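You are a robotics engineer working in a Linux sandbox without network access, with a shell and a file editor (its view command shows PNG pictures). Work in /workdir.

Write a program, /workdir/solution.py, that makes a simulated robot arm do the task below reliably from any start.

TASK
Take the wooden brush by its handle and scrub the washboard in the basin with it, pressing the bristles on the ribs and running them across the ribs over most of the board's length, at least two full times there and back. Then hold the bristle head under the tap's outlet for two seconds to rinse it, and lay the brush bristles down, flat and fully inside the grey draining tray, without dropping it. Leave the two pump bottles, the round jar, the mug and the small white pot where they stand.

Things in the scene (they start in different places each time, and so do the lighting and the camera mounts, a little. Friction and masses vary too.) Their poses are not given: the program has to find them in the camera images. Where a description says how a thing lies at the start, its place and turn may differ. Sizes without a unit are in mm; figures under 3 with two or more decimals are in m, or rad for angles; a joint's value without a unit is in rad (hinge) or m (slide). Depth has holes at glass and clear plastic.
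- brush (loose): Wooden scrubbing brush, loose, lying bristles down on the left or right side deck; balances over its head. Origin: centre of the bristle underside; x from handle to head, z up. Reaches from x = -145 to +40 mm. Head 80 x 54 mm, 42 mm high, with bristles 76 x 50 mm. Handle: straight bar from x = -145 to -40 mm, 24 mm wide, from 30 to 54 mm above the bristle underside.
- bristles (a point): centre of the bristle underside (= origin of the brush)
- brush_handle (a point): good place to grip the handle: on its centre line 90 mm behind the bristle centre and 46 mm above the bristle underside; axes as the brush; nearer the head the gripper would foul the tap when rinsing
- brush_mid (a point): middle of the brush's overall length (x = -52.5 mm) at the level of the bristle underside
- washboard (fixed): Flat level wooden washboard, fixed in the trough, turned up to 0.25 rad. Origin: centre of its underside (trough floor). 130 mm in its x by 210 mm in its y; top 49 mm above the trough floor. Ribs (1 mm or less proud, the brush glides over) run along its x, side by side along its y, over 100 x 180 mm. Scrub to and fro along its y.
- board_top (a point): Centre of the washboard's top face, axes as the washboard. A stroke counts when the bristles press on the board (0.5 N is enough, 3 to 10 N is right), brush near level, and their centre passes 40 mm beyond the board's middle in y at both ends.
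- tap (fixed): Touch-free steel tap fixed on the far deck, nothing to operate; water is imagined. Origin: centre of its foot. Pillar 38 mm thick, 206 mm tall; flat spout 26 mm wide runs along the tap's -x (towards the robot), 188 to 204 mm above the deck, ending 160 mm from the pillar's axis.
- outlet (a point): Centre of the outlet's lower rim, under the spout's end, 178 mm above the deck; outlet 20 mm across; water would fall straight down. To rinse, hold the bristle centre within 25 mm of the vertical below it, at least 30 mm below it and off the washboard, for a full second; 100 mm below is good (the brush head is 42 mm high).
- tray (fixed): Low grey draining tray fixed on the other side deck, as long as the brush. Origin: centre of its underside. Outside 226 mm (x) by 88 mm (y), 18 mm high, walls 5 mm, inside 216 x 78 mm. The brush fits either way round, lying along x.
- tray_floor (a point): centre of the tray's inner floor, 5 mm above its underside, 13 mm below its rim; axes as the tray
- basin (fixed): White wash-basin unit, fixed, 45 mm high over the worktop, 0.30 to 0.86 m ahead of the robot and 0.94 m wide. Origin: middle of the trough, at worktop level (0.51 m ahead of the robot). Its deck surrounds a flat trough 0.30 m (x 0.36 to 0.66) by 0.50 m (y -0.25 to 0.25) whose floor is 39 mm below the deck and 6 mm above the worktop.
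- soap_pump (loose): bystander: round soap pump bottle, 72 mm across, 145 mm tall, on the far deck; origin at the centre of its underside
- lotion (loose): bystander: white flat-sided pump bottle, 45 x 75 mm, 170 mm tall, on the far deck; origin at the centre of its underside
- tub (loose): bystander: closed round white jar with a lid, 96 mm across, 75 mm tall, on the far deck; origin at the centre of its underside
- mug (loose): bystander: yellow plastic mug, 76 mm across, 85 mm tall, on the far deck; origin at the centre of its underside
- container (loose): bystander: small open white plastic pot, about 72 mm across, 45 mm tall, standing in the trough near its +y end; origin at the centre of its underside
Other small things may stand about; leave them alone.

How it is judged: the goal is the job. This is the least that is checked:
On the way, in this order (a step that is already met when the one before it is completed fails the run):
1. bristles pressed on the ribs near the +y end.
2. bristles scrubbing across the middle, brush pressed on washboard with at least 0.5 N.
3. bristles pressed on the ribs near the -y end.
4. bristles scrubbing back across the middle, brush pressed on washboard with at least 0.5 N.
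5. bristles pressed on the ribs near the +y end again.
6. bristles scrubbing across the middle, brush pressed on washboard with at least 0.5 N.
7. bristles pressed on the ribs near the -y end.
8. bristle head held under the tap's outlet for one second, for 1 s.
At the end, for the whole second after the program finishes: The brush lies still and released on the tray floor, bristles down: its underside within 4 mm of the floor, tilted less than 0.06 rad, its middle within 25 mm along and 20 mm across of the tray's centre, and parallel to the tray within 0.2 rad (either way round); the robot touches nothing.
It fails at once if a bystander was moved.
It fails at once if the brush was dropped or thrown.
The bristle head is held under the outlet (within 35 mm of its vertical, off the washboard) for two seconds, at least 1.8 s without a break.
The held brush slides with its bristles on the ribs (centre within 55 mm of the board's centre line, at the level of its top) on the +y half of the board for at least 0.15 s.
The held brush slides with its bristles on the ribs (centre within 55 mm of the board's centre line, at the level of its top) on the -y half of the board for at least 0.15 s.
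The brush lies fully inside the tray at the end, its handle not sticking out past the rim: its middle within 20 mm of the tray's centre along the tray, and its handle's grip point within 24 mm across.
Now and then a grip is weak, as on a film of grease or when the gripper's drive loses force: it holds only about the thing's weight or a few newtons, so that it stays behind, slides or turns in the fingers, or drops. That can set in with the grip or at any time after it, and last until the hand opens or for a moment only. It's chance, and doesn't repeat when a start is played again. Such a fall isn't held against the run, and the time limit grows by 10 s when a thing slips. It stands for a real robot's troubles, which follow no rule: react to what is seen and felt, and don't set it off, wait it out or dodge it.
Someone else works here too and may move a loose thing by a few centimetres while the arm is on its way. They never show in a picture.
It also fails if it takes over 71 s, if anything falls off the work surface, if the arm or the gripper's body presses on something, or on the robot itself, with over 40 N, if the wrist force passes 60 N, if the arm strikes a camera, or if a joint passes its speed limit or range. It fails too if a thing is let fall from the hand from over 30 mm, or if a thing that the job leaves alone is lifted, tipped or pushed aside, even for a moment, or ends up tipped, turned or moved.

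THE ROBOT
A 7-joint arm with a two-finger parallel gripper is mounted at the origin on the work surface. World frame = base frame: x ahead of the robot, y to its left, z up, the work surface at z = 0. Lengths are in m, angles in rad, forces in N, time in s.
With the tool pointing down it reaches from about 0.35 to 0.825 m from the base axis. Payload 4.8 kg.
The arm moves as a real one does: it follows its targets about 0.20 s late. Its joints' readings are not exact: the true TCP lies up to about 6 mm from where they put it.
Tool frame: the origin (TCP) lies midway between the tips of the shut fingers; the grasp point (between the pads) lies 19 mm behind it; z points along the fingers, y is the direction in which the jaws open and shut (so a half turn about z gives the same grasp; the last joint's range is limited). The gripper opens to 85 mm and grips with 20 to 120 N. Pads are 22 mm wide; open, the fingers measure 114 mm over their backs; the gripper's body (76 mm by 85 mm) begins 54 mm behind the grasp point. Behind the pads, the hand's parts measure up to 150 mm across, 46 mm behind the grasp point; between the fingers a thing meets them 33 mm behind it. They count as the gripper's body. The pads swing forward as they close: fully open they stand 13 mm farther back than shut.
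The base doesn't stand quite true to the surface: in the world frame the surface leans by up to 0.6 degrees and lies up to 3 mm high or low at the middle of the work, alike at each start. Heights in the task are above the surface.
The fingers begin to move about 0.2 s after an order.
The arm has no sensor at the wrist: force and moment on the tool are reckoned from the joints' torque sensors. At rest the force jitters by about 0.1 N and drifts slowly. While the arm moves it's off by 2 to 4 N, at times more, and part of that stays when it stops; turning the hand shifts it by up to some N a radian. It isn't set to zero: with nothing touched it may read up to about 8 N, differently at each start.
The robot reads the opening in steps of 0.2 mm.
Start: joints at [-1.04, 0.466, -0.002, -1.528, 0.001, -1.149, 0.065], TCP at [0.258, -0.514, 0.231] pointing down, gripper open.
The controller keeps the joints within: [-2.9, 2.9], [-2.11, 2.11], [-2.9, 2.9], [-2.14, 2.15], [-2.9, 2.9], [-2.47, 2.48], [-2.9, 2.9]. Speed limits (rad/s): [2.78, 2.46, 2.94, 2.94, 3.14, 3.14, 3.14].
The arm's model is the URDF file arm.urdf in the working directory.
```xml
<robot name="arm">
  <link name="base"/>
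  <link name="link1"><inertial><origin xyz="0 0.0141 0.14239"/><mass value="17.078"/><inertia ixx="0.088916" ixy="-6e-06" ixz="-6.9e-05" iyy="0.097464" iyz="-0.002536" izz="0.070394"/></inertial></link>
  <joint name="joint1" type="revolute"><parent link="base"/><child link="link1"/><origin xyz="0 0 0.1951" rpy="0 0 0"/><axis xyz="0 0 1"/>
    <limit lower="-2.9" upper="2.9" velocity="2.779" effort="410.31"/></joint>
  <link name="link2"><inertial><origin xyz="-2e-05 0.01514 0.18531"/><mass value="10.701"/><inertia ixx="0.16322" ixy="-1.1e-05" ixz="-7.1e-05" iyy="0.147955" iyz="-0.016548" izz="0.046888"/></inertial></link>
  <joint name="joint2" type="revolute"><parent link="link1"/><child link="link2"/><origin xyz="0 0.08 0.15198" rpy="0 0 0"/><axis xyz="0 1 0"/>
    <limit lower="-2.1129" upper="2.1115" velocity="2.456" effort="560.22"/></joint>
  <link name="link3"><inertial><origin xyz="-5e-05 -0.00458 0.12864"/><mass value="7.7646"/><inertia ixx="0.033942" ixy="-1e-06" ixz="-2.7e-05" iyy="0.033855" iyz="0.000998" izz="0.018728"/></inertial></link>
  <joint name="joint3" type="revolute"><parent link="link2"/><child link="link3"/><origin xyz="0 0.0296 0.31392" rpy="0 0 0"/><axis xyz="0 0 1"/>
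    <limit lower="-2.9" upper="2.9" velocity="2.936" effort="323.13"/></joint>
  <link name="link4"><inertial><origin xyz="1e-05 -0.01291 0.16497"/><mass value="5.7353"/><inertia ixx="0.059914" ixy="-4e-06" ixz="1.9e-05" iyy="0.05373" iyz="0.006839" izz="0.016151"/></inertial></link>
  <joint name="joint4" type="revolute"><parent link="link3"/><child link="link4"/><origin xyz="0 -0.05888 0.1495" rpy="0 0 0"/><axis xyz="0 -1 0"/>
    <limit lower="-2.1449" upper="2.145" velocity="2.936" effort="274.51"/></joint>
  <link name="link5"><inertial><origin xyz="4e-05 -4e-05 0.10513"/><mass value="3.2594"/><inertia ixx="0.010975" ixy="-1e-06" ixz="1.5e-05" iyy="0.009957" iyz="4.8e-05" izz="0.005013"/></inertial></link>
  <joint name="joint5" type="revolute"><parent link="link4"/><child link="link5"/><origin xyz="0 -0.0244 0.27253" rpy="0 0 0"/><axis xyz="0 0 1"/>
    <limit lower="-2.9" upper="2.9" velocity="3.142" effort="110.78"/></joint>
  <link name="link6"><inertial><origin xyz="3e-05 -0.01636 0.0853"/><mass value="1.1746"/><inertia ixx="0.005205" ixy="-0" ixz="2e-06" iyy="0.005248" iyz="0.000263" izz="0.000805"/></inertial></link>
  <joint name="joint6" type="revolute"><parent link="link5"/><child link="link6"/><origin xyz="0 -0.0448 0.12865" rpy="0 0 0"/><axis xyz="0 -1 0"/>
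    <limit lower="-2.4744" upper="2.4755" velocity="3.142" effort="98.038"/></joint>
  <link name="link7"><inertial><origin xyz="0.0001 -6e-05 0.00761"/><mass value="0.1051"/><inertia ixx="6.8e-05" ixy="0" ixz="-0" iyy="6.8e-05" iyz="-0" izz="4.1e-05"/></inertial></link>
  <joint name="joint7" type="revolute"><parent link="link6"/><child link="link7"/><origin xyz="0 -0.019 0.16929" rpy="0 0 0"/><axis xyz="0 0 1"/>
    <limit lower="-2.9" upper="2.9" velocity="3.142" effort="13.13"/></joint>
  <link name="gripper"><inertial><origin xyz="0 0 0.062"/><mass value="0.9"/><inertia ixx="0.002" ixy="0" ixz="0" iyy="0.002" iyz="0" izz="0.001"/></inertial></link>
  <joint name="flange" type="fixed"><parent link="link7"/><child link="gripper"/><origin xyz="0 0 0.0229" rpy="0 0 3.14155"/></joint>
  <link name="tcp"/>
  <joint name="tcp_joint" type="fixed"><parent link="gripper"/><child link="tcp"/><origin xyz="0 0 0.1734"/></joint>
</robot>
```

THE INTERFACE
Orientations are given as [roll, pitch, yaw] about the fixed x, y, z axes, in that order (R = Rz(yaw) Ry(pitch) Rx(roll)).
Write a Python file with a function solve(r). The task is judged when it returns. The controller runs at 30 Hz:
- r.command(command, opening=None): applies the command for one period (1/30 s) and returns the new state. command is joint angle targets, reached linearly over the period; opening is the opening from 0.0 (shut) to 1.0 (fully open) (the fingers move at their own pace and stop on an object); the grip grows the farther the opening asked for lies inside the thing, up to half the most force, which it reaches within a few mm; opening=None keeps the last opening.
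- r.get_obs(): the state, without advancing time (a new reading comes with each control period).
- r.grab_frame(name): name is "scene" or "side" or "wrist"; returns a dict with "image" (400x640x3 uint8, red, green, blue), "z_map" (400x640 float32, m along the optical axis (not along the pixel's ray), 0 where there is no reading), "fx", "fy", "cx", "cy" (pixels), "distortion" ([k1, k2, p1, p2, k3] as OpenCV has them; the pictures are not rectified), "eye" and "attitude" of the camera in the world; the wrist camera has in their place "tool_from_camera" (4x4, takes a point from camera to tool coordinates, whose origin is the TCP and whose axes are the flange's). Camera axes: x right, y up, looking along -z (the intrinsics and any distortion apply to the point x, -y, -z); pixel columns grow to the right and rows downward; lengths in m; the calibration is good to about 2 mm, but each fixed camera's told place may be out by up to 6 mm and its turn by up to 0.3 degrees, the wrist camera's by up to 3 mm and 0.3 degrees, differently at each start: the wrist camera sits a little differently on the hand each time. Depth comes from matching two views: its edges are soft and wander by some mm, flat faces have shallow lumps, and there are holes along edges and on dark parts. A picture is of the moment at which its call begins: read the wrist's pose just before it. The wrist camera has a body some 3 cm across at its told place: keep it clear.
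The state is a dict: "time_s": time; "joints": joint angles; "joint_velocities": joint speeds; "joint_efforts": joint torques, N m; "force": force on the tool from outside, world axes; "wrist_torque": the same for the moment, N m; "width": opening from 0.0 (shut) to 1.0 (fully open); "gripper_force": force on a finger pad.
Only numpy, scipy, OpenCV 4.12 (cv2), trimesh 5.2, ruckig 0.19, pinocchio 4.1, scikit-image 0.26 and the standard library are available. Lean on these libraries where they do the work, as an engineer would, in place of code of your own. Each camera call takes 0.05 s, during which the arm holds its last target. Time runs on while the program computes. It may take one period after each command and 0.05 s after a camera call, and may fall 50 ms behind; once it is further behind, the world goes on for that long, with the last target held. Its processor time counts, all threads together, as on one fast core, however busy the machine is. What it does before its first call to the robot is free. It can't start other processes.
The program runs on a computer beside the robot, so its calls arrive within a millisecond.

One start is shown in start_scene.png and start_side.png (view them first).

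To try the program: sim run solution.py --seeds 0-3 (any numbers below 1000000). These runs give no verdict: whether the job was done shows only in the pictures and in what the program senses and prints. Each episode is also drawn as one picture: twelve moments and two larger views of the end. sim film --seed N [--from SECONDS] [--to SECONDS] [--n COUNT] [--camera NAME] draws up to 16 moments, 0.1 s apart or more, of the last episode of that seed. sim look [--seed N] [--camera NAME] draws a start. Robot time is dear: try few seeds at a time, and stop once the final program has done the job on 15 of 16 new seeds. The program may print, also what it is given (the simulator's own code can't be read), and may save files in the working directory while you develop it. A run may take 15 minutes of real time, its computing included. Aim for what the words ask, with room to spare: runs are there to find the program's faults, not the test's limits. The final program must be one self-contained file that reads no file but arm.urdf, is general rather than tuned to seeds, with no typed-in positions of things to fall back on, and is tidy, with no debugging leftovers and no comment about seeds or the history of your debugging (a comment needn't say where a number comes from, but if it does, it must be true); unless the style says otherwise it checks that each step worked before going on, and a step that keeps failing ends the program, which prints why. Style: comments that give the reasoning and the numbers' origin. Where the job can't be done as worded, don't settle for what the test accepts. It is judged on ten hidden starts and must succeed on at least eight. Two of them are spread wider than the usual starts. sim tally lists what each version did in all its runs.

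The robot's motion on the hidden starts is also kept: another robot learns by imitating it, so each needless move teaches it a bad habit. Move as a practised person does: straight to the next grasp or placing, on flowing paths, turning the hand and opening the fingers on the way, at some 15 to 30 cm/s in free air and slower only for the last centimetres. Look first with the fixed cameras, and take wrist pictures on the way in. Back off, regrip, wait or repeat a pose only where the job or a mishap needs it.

View /workdir/start_scene.png

View /workdir/start_side.png

```bash
cd /workdir; ls -la; sim --help; nproc; python -V
```

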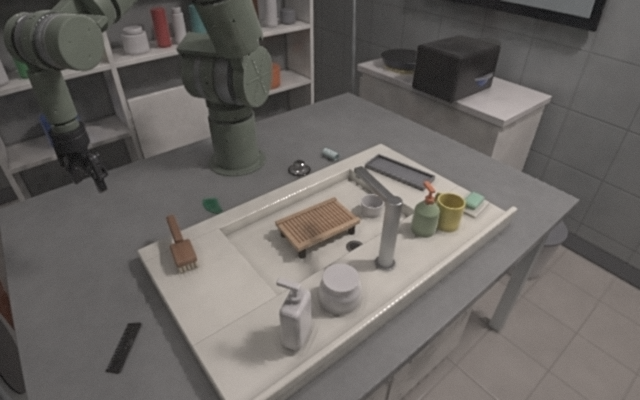

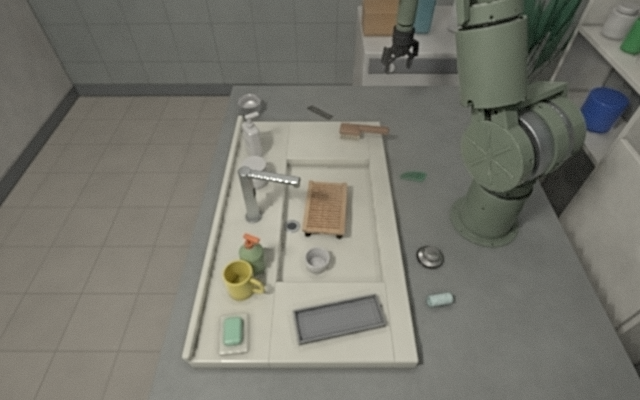

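```text
total 656
drwxr-xr-x  3 agent agent   4096 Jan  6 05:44 .
drwxr-xr-x 23 root  root    4096 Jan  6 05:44 ..
-rw-r--r--  1 agent agent   3493 Jan  1  1970 arm.urdf
drwxr-xr-x  2 agent agent   4096 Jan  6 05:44 pics
-rw-r--r--  1 agent agent 322201 Jan  1  1970 start_scene.png
-rw-r--r--  1 agent agent 331488 Jan  1  1970 start_side.png
usage: sim [-h] {run,look,film,tally} ...

positional arguments:
  {run,look,film,tally}

options:
  -h, --help            show this help message and exit
4
Python 3.13.15
```

```bash
cd /workdir; for c in run look film tally; do sim $c --help; done; ls pics; cat arm.urdf | head -5; sim look --seed 1; sim tally
```

```text
usage: sim run [-h] [--seeds SEEDS] [--film] program

positional arguments:
  program

options:
  -h, --help     show this help message and exit
  --seeds SEEDS
  --film
usage: sim look [-h] [--seed SEED] [--camera CAMERA]

options:
  -h, --help       show this help message and exit
  --seed SEED
  --camera CAMERA
usage: sim film [-h] [--seed SEED] [--from START] [--to STOP] [--n N]
                [--camera CAMERA]

options:
  -h, --help       show this help message and exit
  --seed SEED
  --from START
  --to STOP
  --n N
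  --camera CAMERA
usage: sim tally [-h] [program]

positional arguments:
  program

options:
  -h, --help  show this help message and exit
<robot name="arm">
  <link name="base"/>
  <link name="link1"><inertial><origin xyz="0 0.0141 0.14239"/><mass value="17.078"/><inertia ixx="0.088916" ixy="-6e-06" ixz="-6.9e-05" iyy="0.097464" iyz="-0.002536" izz="0.070394"/></inertial></link>
  <joint name="joint1" type="revolute"><parent link="base"/><child link="link1"/><origin xyz="0 0 0.1951" rpy="0 0 0"/><axis xyz="0 0 1"/>
    <limit lower="-2.9" upper="2.9" velocity="2.779" effort="410.31"/></joint>
picture: /workdir/pics/look_1.png
no runs yet
```

```bash
cd /workdir; mkdir -p data dev; cat > dev/cap.py <<'E'
import pickle, time, os, glob
def solve(r):
    o=r.get_obs()
    d={n:r.grab_frame(n) for n in ("scene","side","wrist")}
    d['obs']=o
    n=len(glob.glob('/workdir/data/cap_*.pkl'))
    pickle.dump(d,open('/workdir/data/cap_%02d.pkl'%n,'wb'))
    if n==0:
        print(o)
        for k in ("scene","side","wrist"):
            print(k,{a:b for a,b in d[k].items() if a not in('image','z_map')})
E
time sim run dev/cap.py --seeds 0-11; ls data pics
```

View /workdir/pics/look_1.png

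```text
seed 0: ran (1.45 s)
  peaks (forces smoothed over 0.04 s; joint_speed as a share of its limit): {'wrist_N': 0.02, 'joint_speed': 0.0}
seed 1: ran (1.45 s)
  peaks (forces smoothed over 0.04 s; joint_speed as a share of its limit): {'wrist_N': 0.02, 'joint_speed': 0.0}
  printed:
    {'time_s': 0.0, 'joints': array([-1.03960016e+00,  4.66216173e-01, -1.53029569e-03, -1.52819566e+00,
            8.62977974e-04, -1.14869715e+00,  6.45980386e-02]), 'joint_velocities': array([-0.00200881, -0.00027501,  0.00235751,  0.00207233,  0.00170735,
            0.00157911,  0.00083288]), 'joint_efforts': array([ 1.12744346e+00, -7.33973082e+01, -3.69415318e+00,  3.75568512e+01,
           -8.57789059e-01, -4.74611129e-01, -7.32684699e-02]), 'force': array([-0.44329226, -2.99345133, -0.60373171]), 'wrist_torque': array([-0.02544403,  0.01141544, -0.07508651]), 'gripper_force': 0.0, 'width': 0.9993442622950818}
    scene {'fx': 382.11638071620973, 'fy': 382.11638071620973, 'cx': 320.4593968206924, 'cy': 194.58871171211084, 'distortion': array([-0.07867753,  0.        ,  0.        ,  0.        ,  0.        ]), 'eye': array([ 1.16431005, -0.53022755,  0.77992713]), 'attitude': array([0.89312193, 0.0152383 , 0.85879703])}
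    side {'fx': 389.127050478792, 'fy': 389.127050478792, 'cx': 320.8885529057328, 'cy': 194.32345852202127, 'distortion': array([-0.00720399,  0.        ,  0.        ,  0.        ,  0.        ]), 'eye': array([0.55113948, 0.76316285, 1.00797424]), 'attitude': array([ 0.73421694, -0.00536809,  3.10429572])}
    wrist {'fx': 276.27259267572333, 'fy': 276.27259267572333, 'cx': 317.2975637397205, 'cy': 202.03410874607744, 'distortion': array([-0.04407503,  0.        ,  0.        ,  0.        ,  0.        ]), 'tool_from_camera': array([[ 6.25651266e-04,  9.60170482e-01,  2.79414125e-01,
             7.09398309e-02],
           [ 9.99999283e-01, -3.15462054e-04, -1.15510791e-03,
             5.94965005e-04],
           [-1.02095596e-03,  2.79414647e-01, -9.60169991e-01,
            -1.43223008e-01],
           [ 0.00000000e+00,  0.00000000e+00,  0.00000000e+00,
             1.00000000e+00]])}
seed 2: ran (1.45 s)
  peaks (forces smoothed over 0.04 s; joint_speed as a share of its limit): {'wrist_N': 0.02, 'joint_speed': 0.0}
seed 3: ran (1.45 s)
  peaks (forces smoothed over 0.04 s; joint_speed as a share of its limit): {'wrist_N': 0.02, 'joint_speed': 0.0}
seed 4: ran (1.45 s)
  peaks (forces smoothed over 0.04 s; joint_speed as a share of its limit): {'wrist_N': 0.02, 'joint_speed': 0.0}
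seed 5: ran (1.45 s)
  peaks (forces smoothed over 0.04 s; joint_speed as a share of its limit): {'wrist_N': 0.02, 'joint_speed': 0.0}
seed 6: ran (1.45 s)
  peaks (forces smoothed over 0.04 s; joint_speed as a share of its limit): {'wrist_N': 0.02, 'joint_speed': 0.0}
seed 7: ran (1.45 s)
  peaks (forces smoothed over 0.04 s; joint_speed as a share of its limit): {'wrist_N': 0.02, 'joint_speed': 0.0}
seed 8: ran (1.45 s)
  peaks (forces smoothed over 0.04 s; joint_speed as a share of its limit): {'wrist_N': 0.02, 'joint_speed': 0.0}
seed 9: ran (1.45 s)
  peaks (forces smoothed over 0.04 s; joint_speed as a share of its limit): {'wrist_N': 0.02, 'joint_speed': 0.0}
seed 10: ran (1.45 s)
  peaks (forces smoothed over 0.04 s; joint_speed as a share of its limit): {'wrist_N': 0.02, 'joint_speed': 0.0}
seed 11: ran (1.45 s)
  peaks (forces smoothed over 0.04 s; joint_speed as a share of its limit): {'wrist_N': 0.02, 'joint_speed': 0.0}
12 run
data:
cap_00.pkl
cap_01.pkl
cap_02.pkl
cap_03.pkl
cap_04.pkl
cap_05.pkl
cap_06.pkl
cap_07.pkl
cap_08.pkl
cap_09.pkl
cap_10.pkl
cap_11.pkl

pics:
look_1.png

real	0m13.781s
user	0m0.025s
sys	0m0.004s
```

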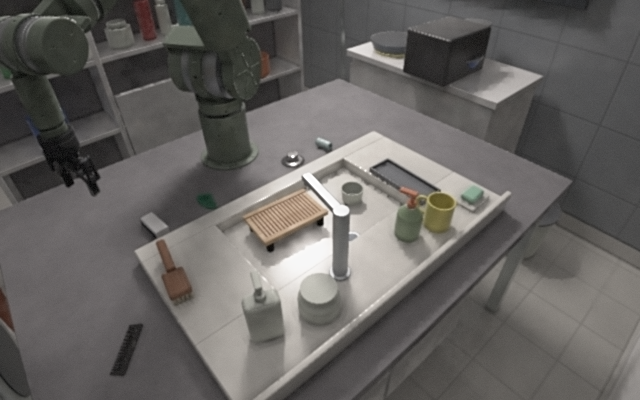

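```bash
cd /workdir; cat > dev/viz.py <<'E'
import pickle,glob,numpy as np,cv2
from scipy.spatial.transform import Rotation as Ro
def cloud(f,T=None):
    K=np.array([[f['fx'],0,f['cx']],[0,f['fy'],f['cy']],[0,0,1]])
    u,v=np.meshgrid(np.arange(640.),np.arange(400.))
    n=cv2.undistortPoints(np.stack([u,v],-1).reshape(-1,1,2),K,f['distortion']).reshape(400,640,2)
    z=f['z_map']; P=np.stack([n[...,0]*z,-n[...,1]*z,-z],-1)
    if T is None:
        T=np.eye(4);T[:3,:3]=Ro.from_euler('xyz',f['attitude']).as_matrix();T[:3,3]=f['eye']
    return P@T[:3,:3].T+T[:3,3], z>0
def top(P,C,res=0.002,x0=.15,x1=.95,y0=-.55,y1=.55,zmax=.12,zmin=0):
    H,W=int((x1-x0)/res),int((y1-y0)/res)
    i=((x1-P[:,0])/res).astype(int);j=((y1-P[:,1])/res).astype(int)
    k=(i>=0)&(i<H)&(j>=0)&(j<W)&(P[:,2]<.3)
    o=np.argsort(P[k,2]);i,j=i[k][o],j[k][o]
    im=np.zeros((H,W,3),np.uint8);h=np.zeros((H,W,3),np.uint8)
    col=cv2.applyColorMap((np.clip((P[k,2][o]-zmin)/(zmax-zmin),0,1)*255).astype(np.uint8)[:,None],cv2.COLORMAP_TURBO)[:,0]
    for a in(1,0):
      for b in(1,0):
        im[np.minimum(i+a,H-1),np.minimum(j+b,W-1)]=C[k][o][:,::-1];h[np.minimum(i+a,H-1),np.minimum(j+b,W-1)]=col
    return im,h
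if __name__=='__main__':
    fs=sorted(glob.glob('data/cap_*.pkl'))
    ds=[pickle.load(open(f,'rb')) for f in fs]
    for n in('scene','side'):
        cv2.imwrite('pics/all_%s.png'%n,np.vstack([np.hstack([d[n]['image'][...,::-1] for d in ds[i:i+3]]) for i in range(0,12,3)]))
    rows=[]
    for d in ds[:3]:
        r=[]
        for n in('scene','side'):
            P,m=cloud(d[n]); r+=top(P[m],d[n]['image'][m])
        rows.append(np.hstack(r))
    cv2.imwrite('pics/top.png',np.vstack(rows))
E
python dev/viz.py
```

View /workdir/pics/all_side.png

View /workdir/pics/all_scene.png

View /workdir/pics/top.png

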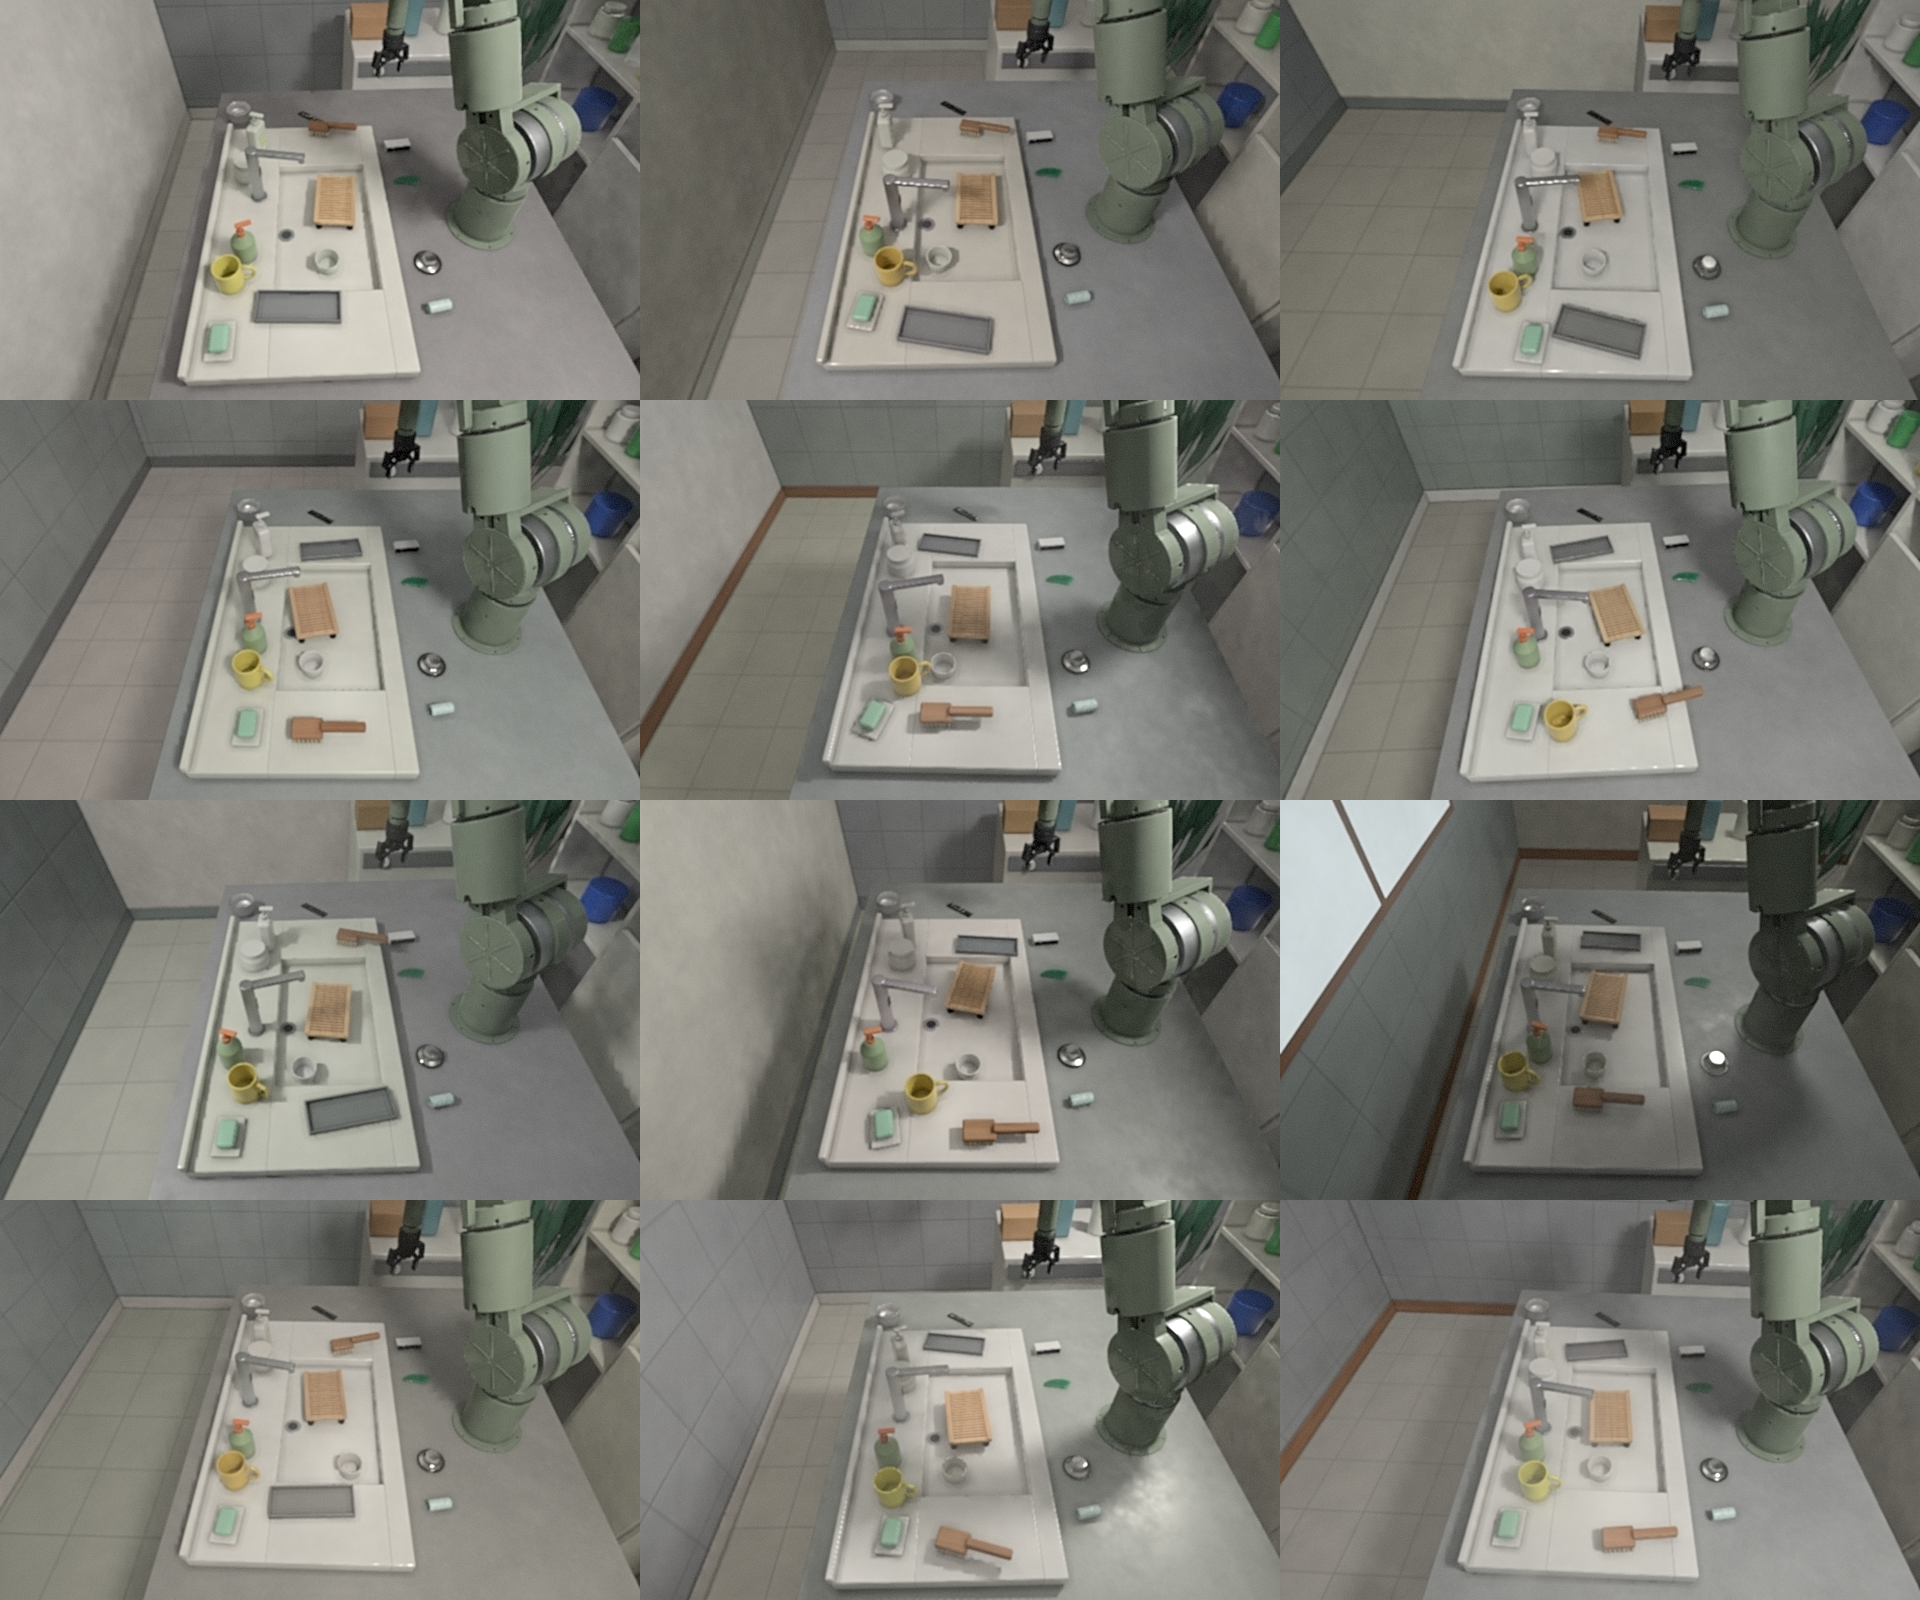

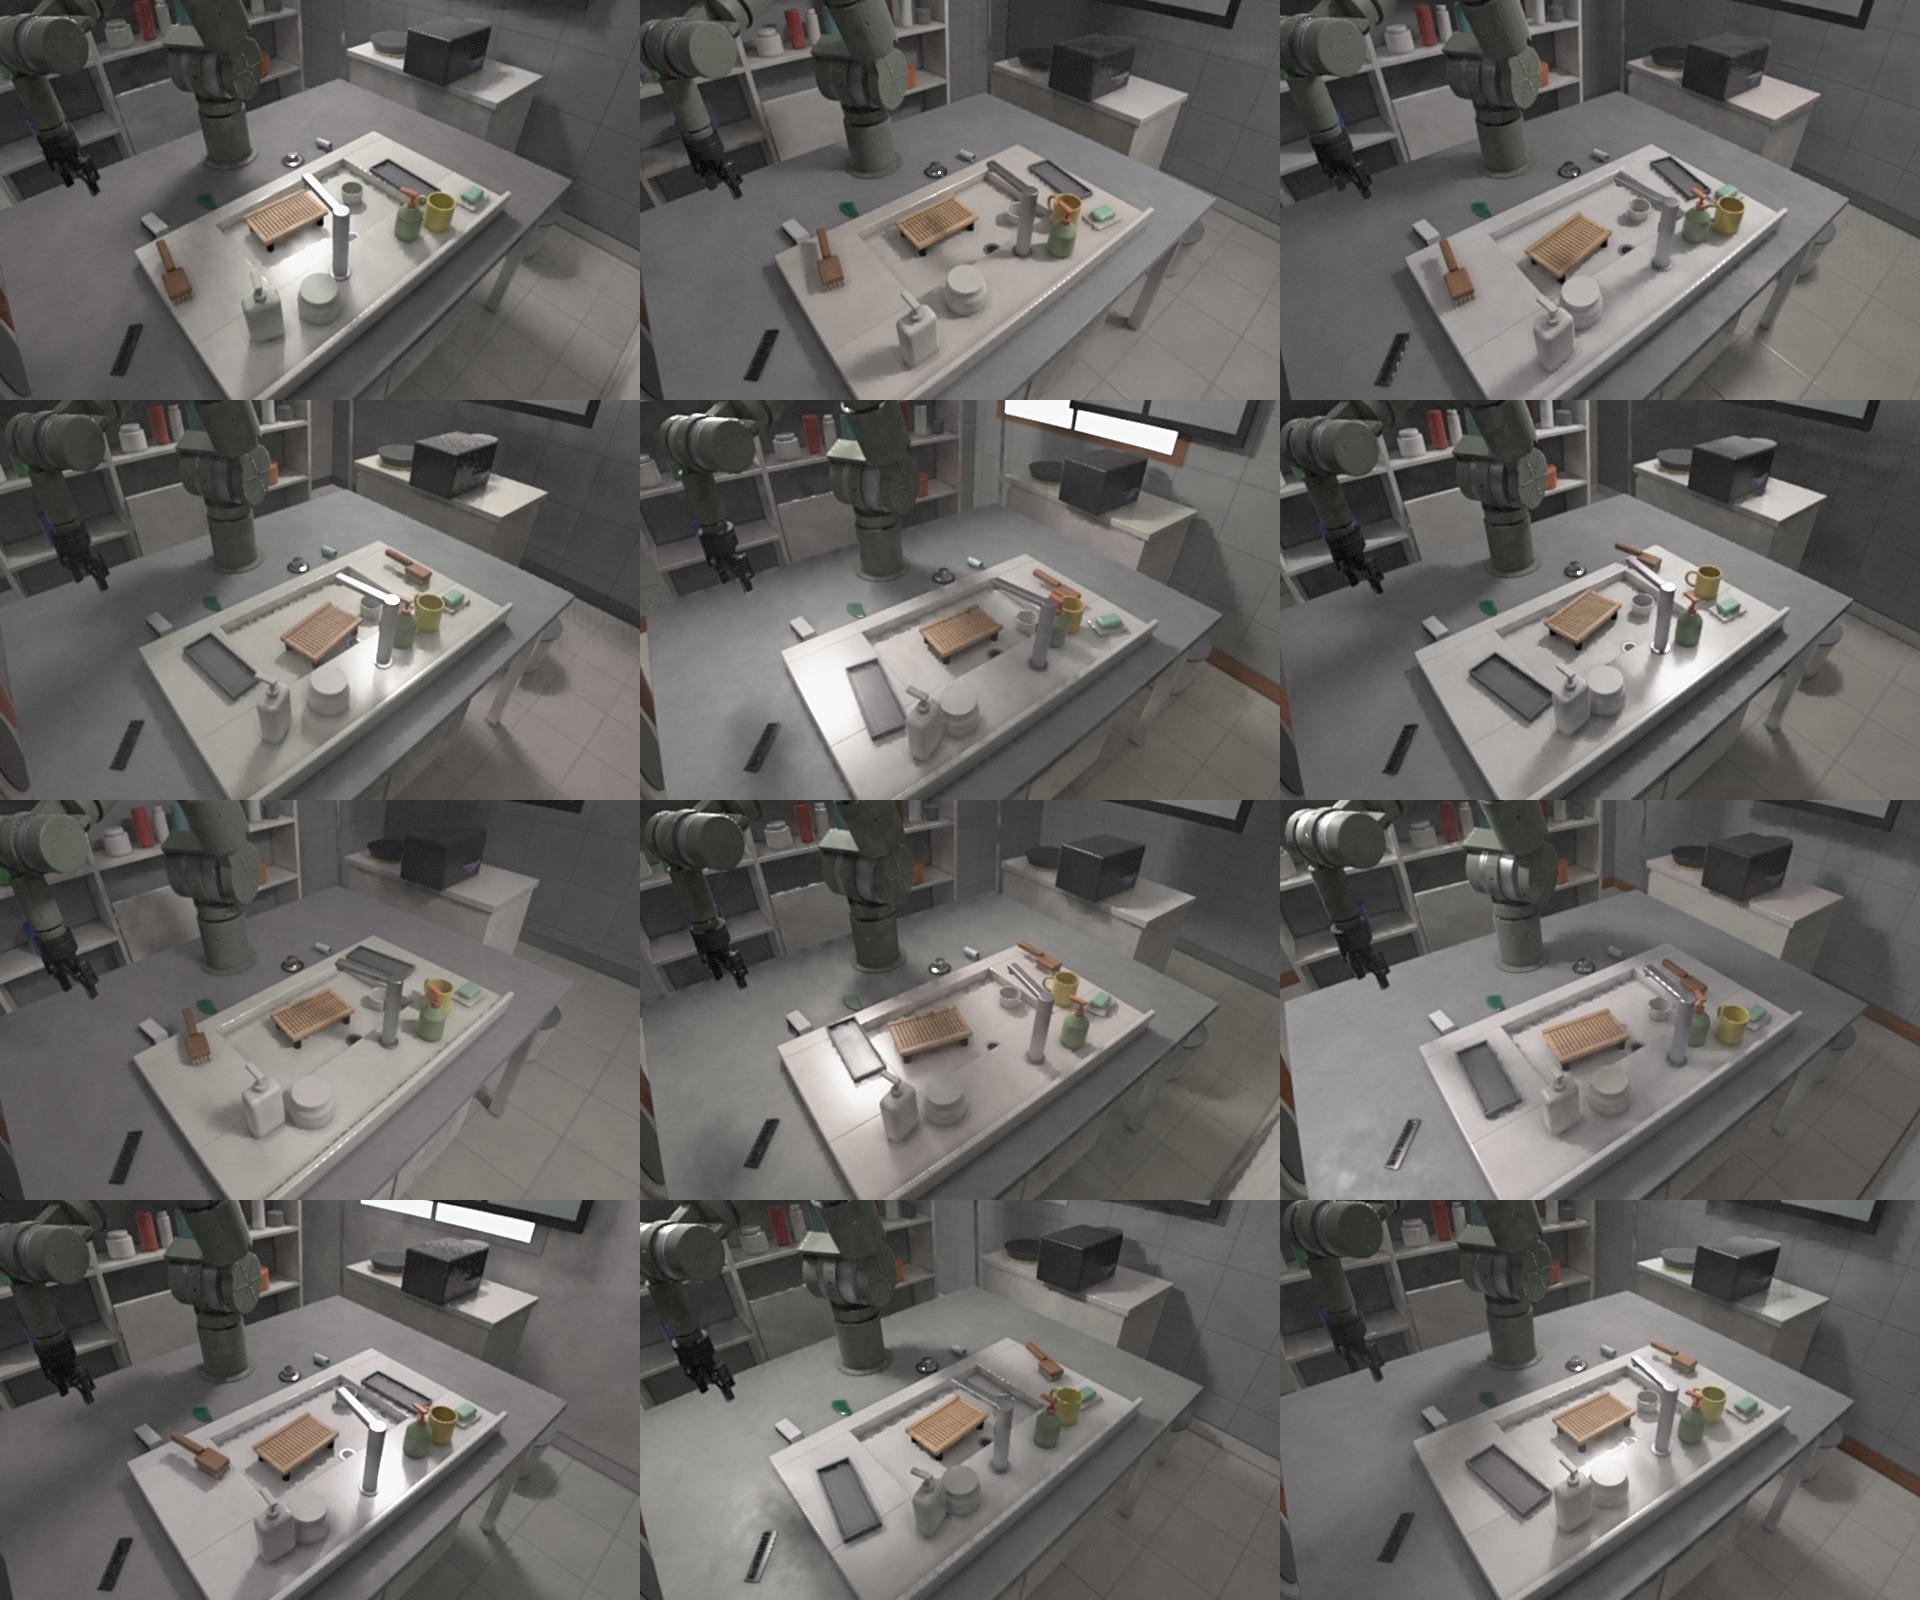

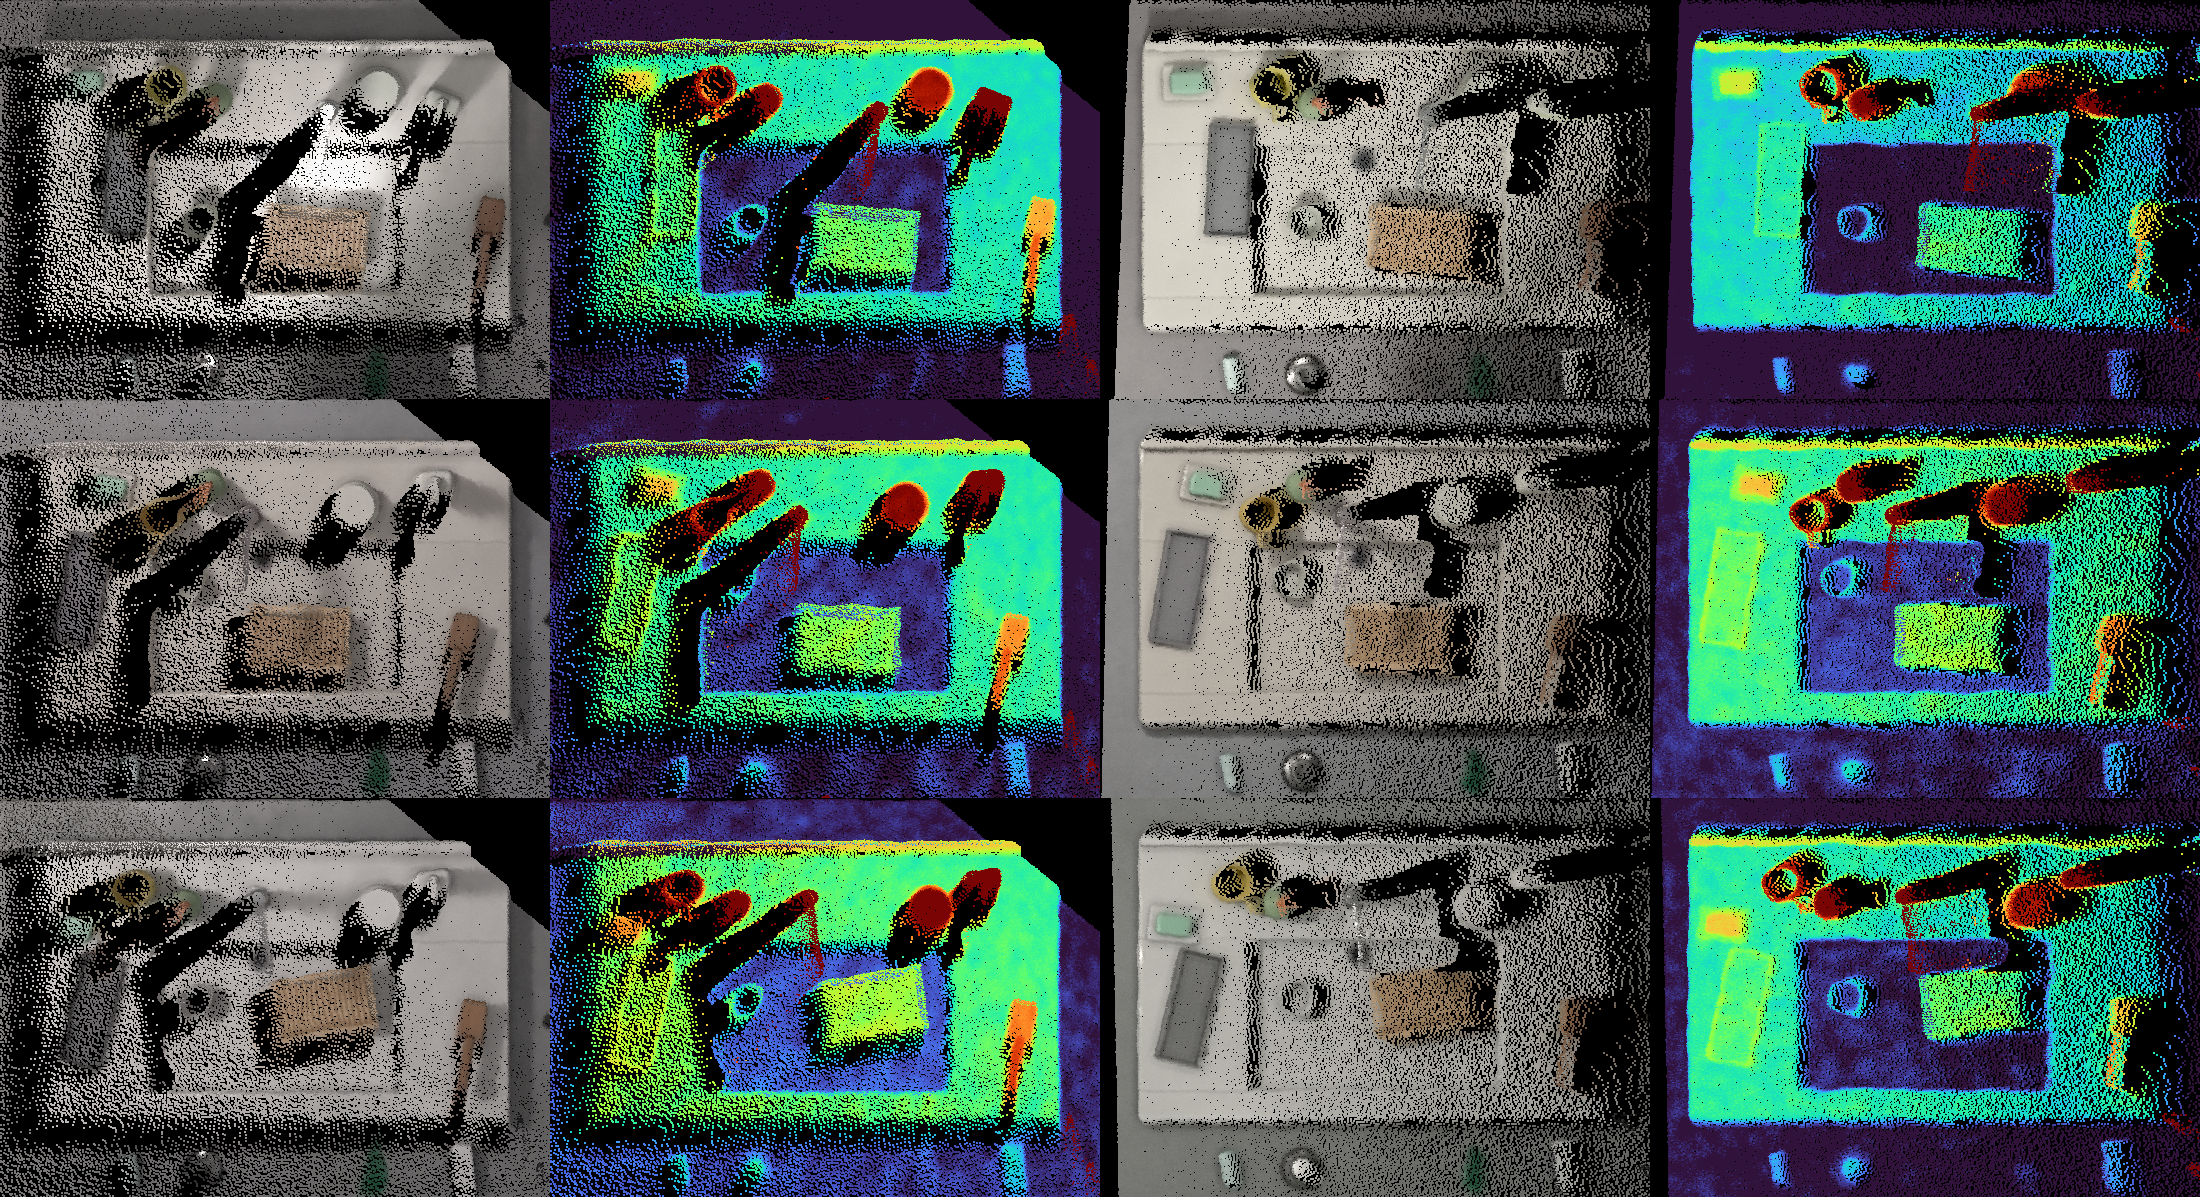

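```bash
cd /workdir; cat > dev/k.py <<'E'
import pinocchio as pin,numpy as np,pickle,cv2,glob
from viz import *
np.set_printoptions(precision=4,suppress=True,linewidth=150)
m=pin.buildModelFromUrdf('arm.urdf');d=m.createData();f=m.getFrameId('tcp')
ds=[pickle.load(open(x,'rb')) for x in sorted(glob.glob('data/cap_*.pkl'))]
pin.framesForwardKinematics(m,d,ds[0]['obs']['joints']);T=d.oMf[f].homogeneous;print(T)
for i in range(1,8):print(i,d.oMi[i].translation)
for c in ds:
    out=[]
    for n in('scene','side'):
        P,k=cloud(c[n]);P=P[k]
        s=P[(P[:,0]>.31)&(P[:,0]<.83)&(abs(P[:,1])<.45)&(abs(P[:,2]-.045)<.018)]
        w=np.ones(len(s),bool);A=np.c_[s[:,0]-.51,s[:,1],np.ones(len(s))]
        for t in(.01,.006,.004,.004,.004):
            co=np.linalg.lstsq(A[w],s[w,2],rcond=None)[0];e=s[:,2]-A@co;w=abs(e)<t
        out+=[*co,e[w].std()]
    print(np.array(out),c['obs']['force'],c['wrist']['tool_from_camera'][:3,3])
w=ds[0]['wrist'];z=cv2.applyColorMap((np.clip(w['z_map']/.5,0,1)*255).astype(np.uint8),cv2.COLORMAP_TURBO)
cv2.imwrite('pics/w.png',np.hstack([w['image'][...,::-1],z]))
E
python dev/k.py
```

View /workdir/pics/w.png

```text
[[ 0.4484 -0.8939 -0.0007  0.2576]
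 [-0.8939 -0.4484  0.0014 -0.5135]
 [-0.0015 -0.     -1.      0.2306]
 [ 0.      0.      0.      1.    ]]
1 [0.     0.     0.1951]
2 [0.069  0.0405 0.3471]
3 [ 0.166  -0.0661  0.6275]
4 [ 0.1492 -0.1538  0.7611]
5 [ 0.2537 -0.3806  0.6491]
6 [ 0.2742 -0.5044  0.5962]
7 [ 0.2577 -0.5138  0.4269]
[-0.0058  0.0081  0.0431  0.0018 -0.0081  0.0029  0.0364  0.002 ] [-0.4433 -2.9935 -0.6037] [ 0.0709  0.0006 -0.1432]
[-0.0059  0.0044  0.0456  0.0018 -0.0029  0.0016  0.0457  0.002 ] [1.162 1.105 2.276] [ 0.0709  0.0006 -0.1432]
[-0.0073  0.0086  0.0513  0.0019 -0.0006  0.0069  0.0412  0.002 ] [-0.1662  0.2368 -2.3046] [ 0.0709  0.0006 -0.1432]
[-0.0085  0.0082  0.0507  0.0019 -0.0095  0.0049  0.0398  0.002 ] [ 1.9419  1.3826 -2.166 ] [ 0.0709  0.0006 -0.1432]
[-0.011   0.0038  0.0489  0.0019 -0.007   0.0048  0.0374  0.002 ] [-4.1503 -1.3566 -0.6752] [ 0.0709  0.0006 -0.1432]
[-0.0085  0.0008  0.0424  0.0019 -0.0035  0.0046  0.0436  0.002 ] [-0.6611 -1.2706 -0.6019] [ 0.0709  0.0006 -0.1432]
[-0.0115  0.0065  0.0497  0.0018 -0.0077  0.0058  0.0478  0.002 ] [ 0.6905 -1.6762 -0.0939] [ 0.0709  0.0006 -0.1432]
[-0.007   0.0069  0.0489  0.0019 -0.0032  0.0016  0.0467  0.002 ] [0.2485 2.5857 0.0936] [ 0.0709  0.0006 -0.1432]
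[-0.0046  0.0005  0.0406  0.0019 -0.0094  0.0012  0.0493  0.002 ] [-0.5904 -1.3839  2.1174] [ 0.0709  0.0006 -0.1432]
[-0.0068  0.0104  0.0495  0.0018 -0.0067  0.0086  0.0371  0.002 ] [-0.5631 -0.2618  0.3691] [ 0.0709  0.0006 -0.1432]
[-0.0098  0.0033  0.0417  0.0019 -0.002   0.0043  0.0488  0.002 ] [-1.5955  1.6249 -2.0325] [ 0.0709  0.0006 -0.1432]
[-0.0058  0.0079  0.0491  0.0019 -0.0055  0.0061  0.0477  0.002 ] [1.6097 3.398  1.9755] [ 0.0709  0.0006 -0.1432]
```

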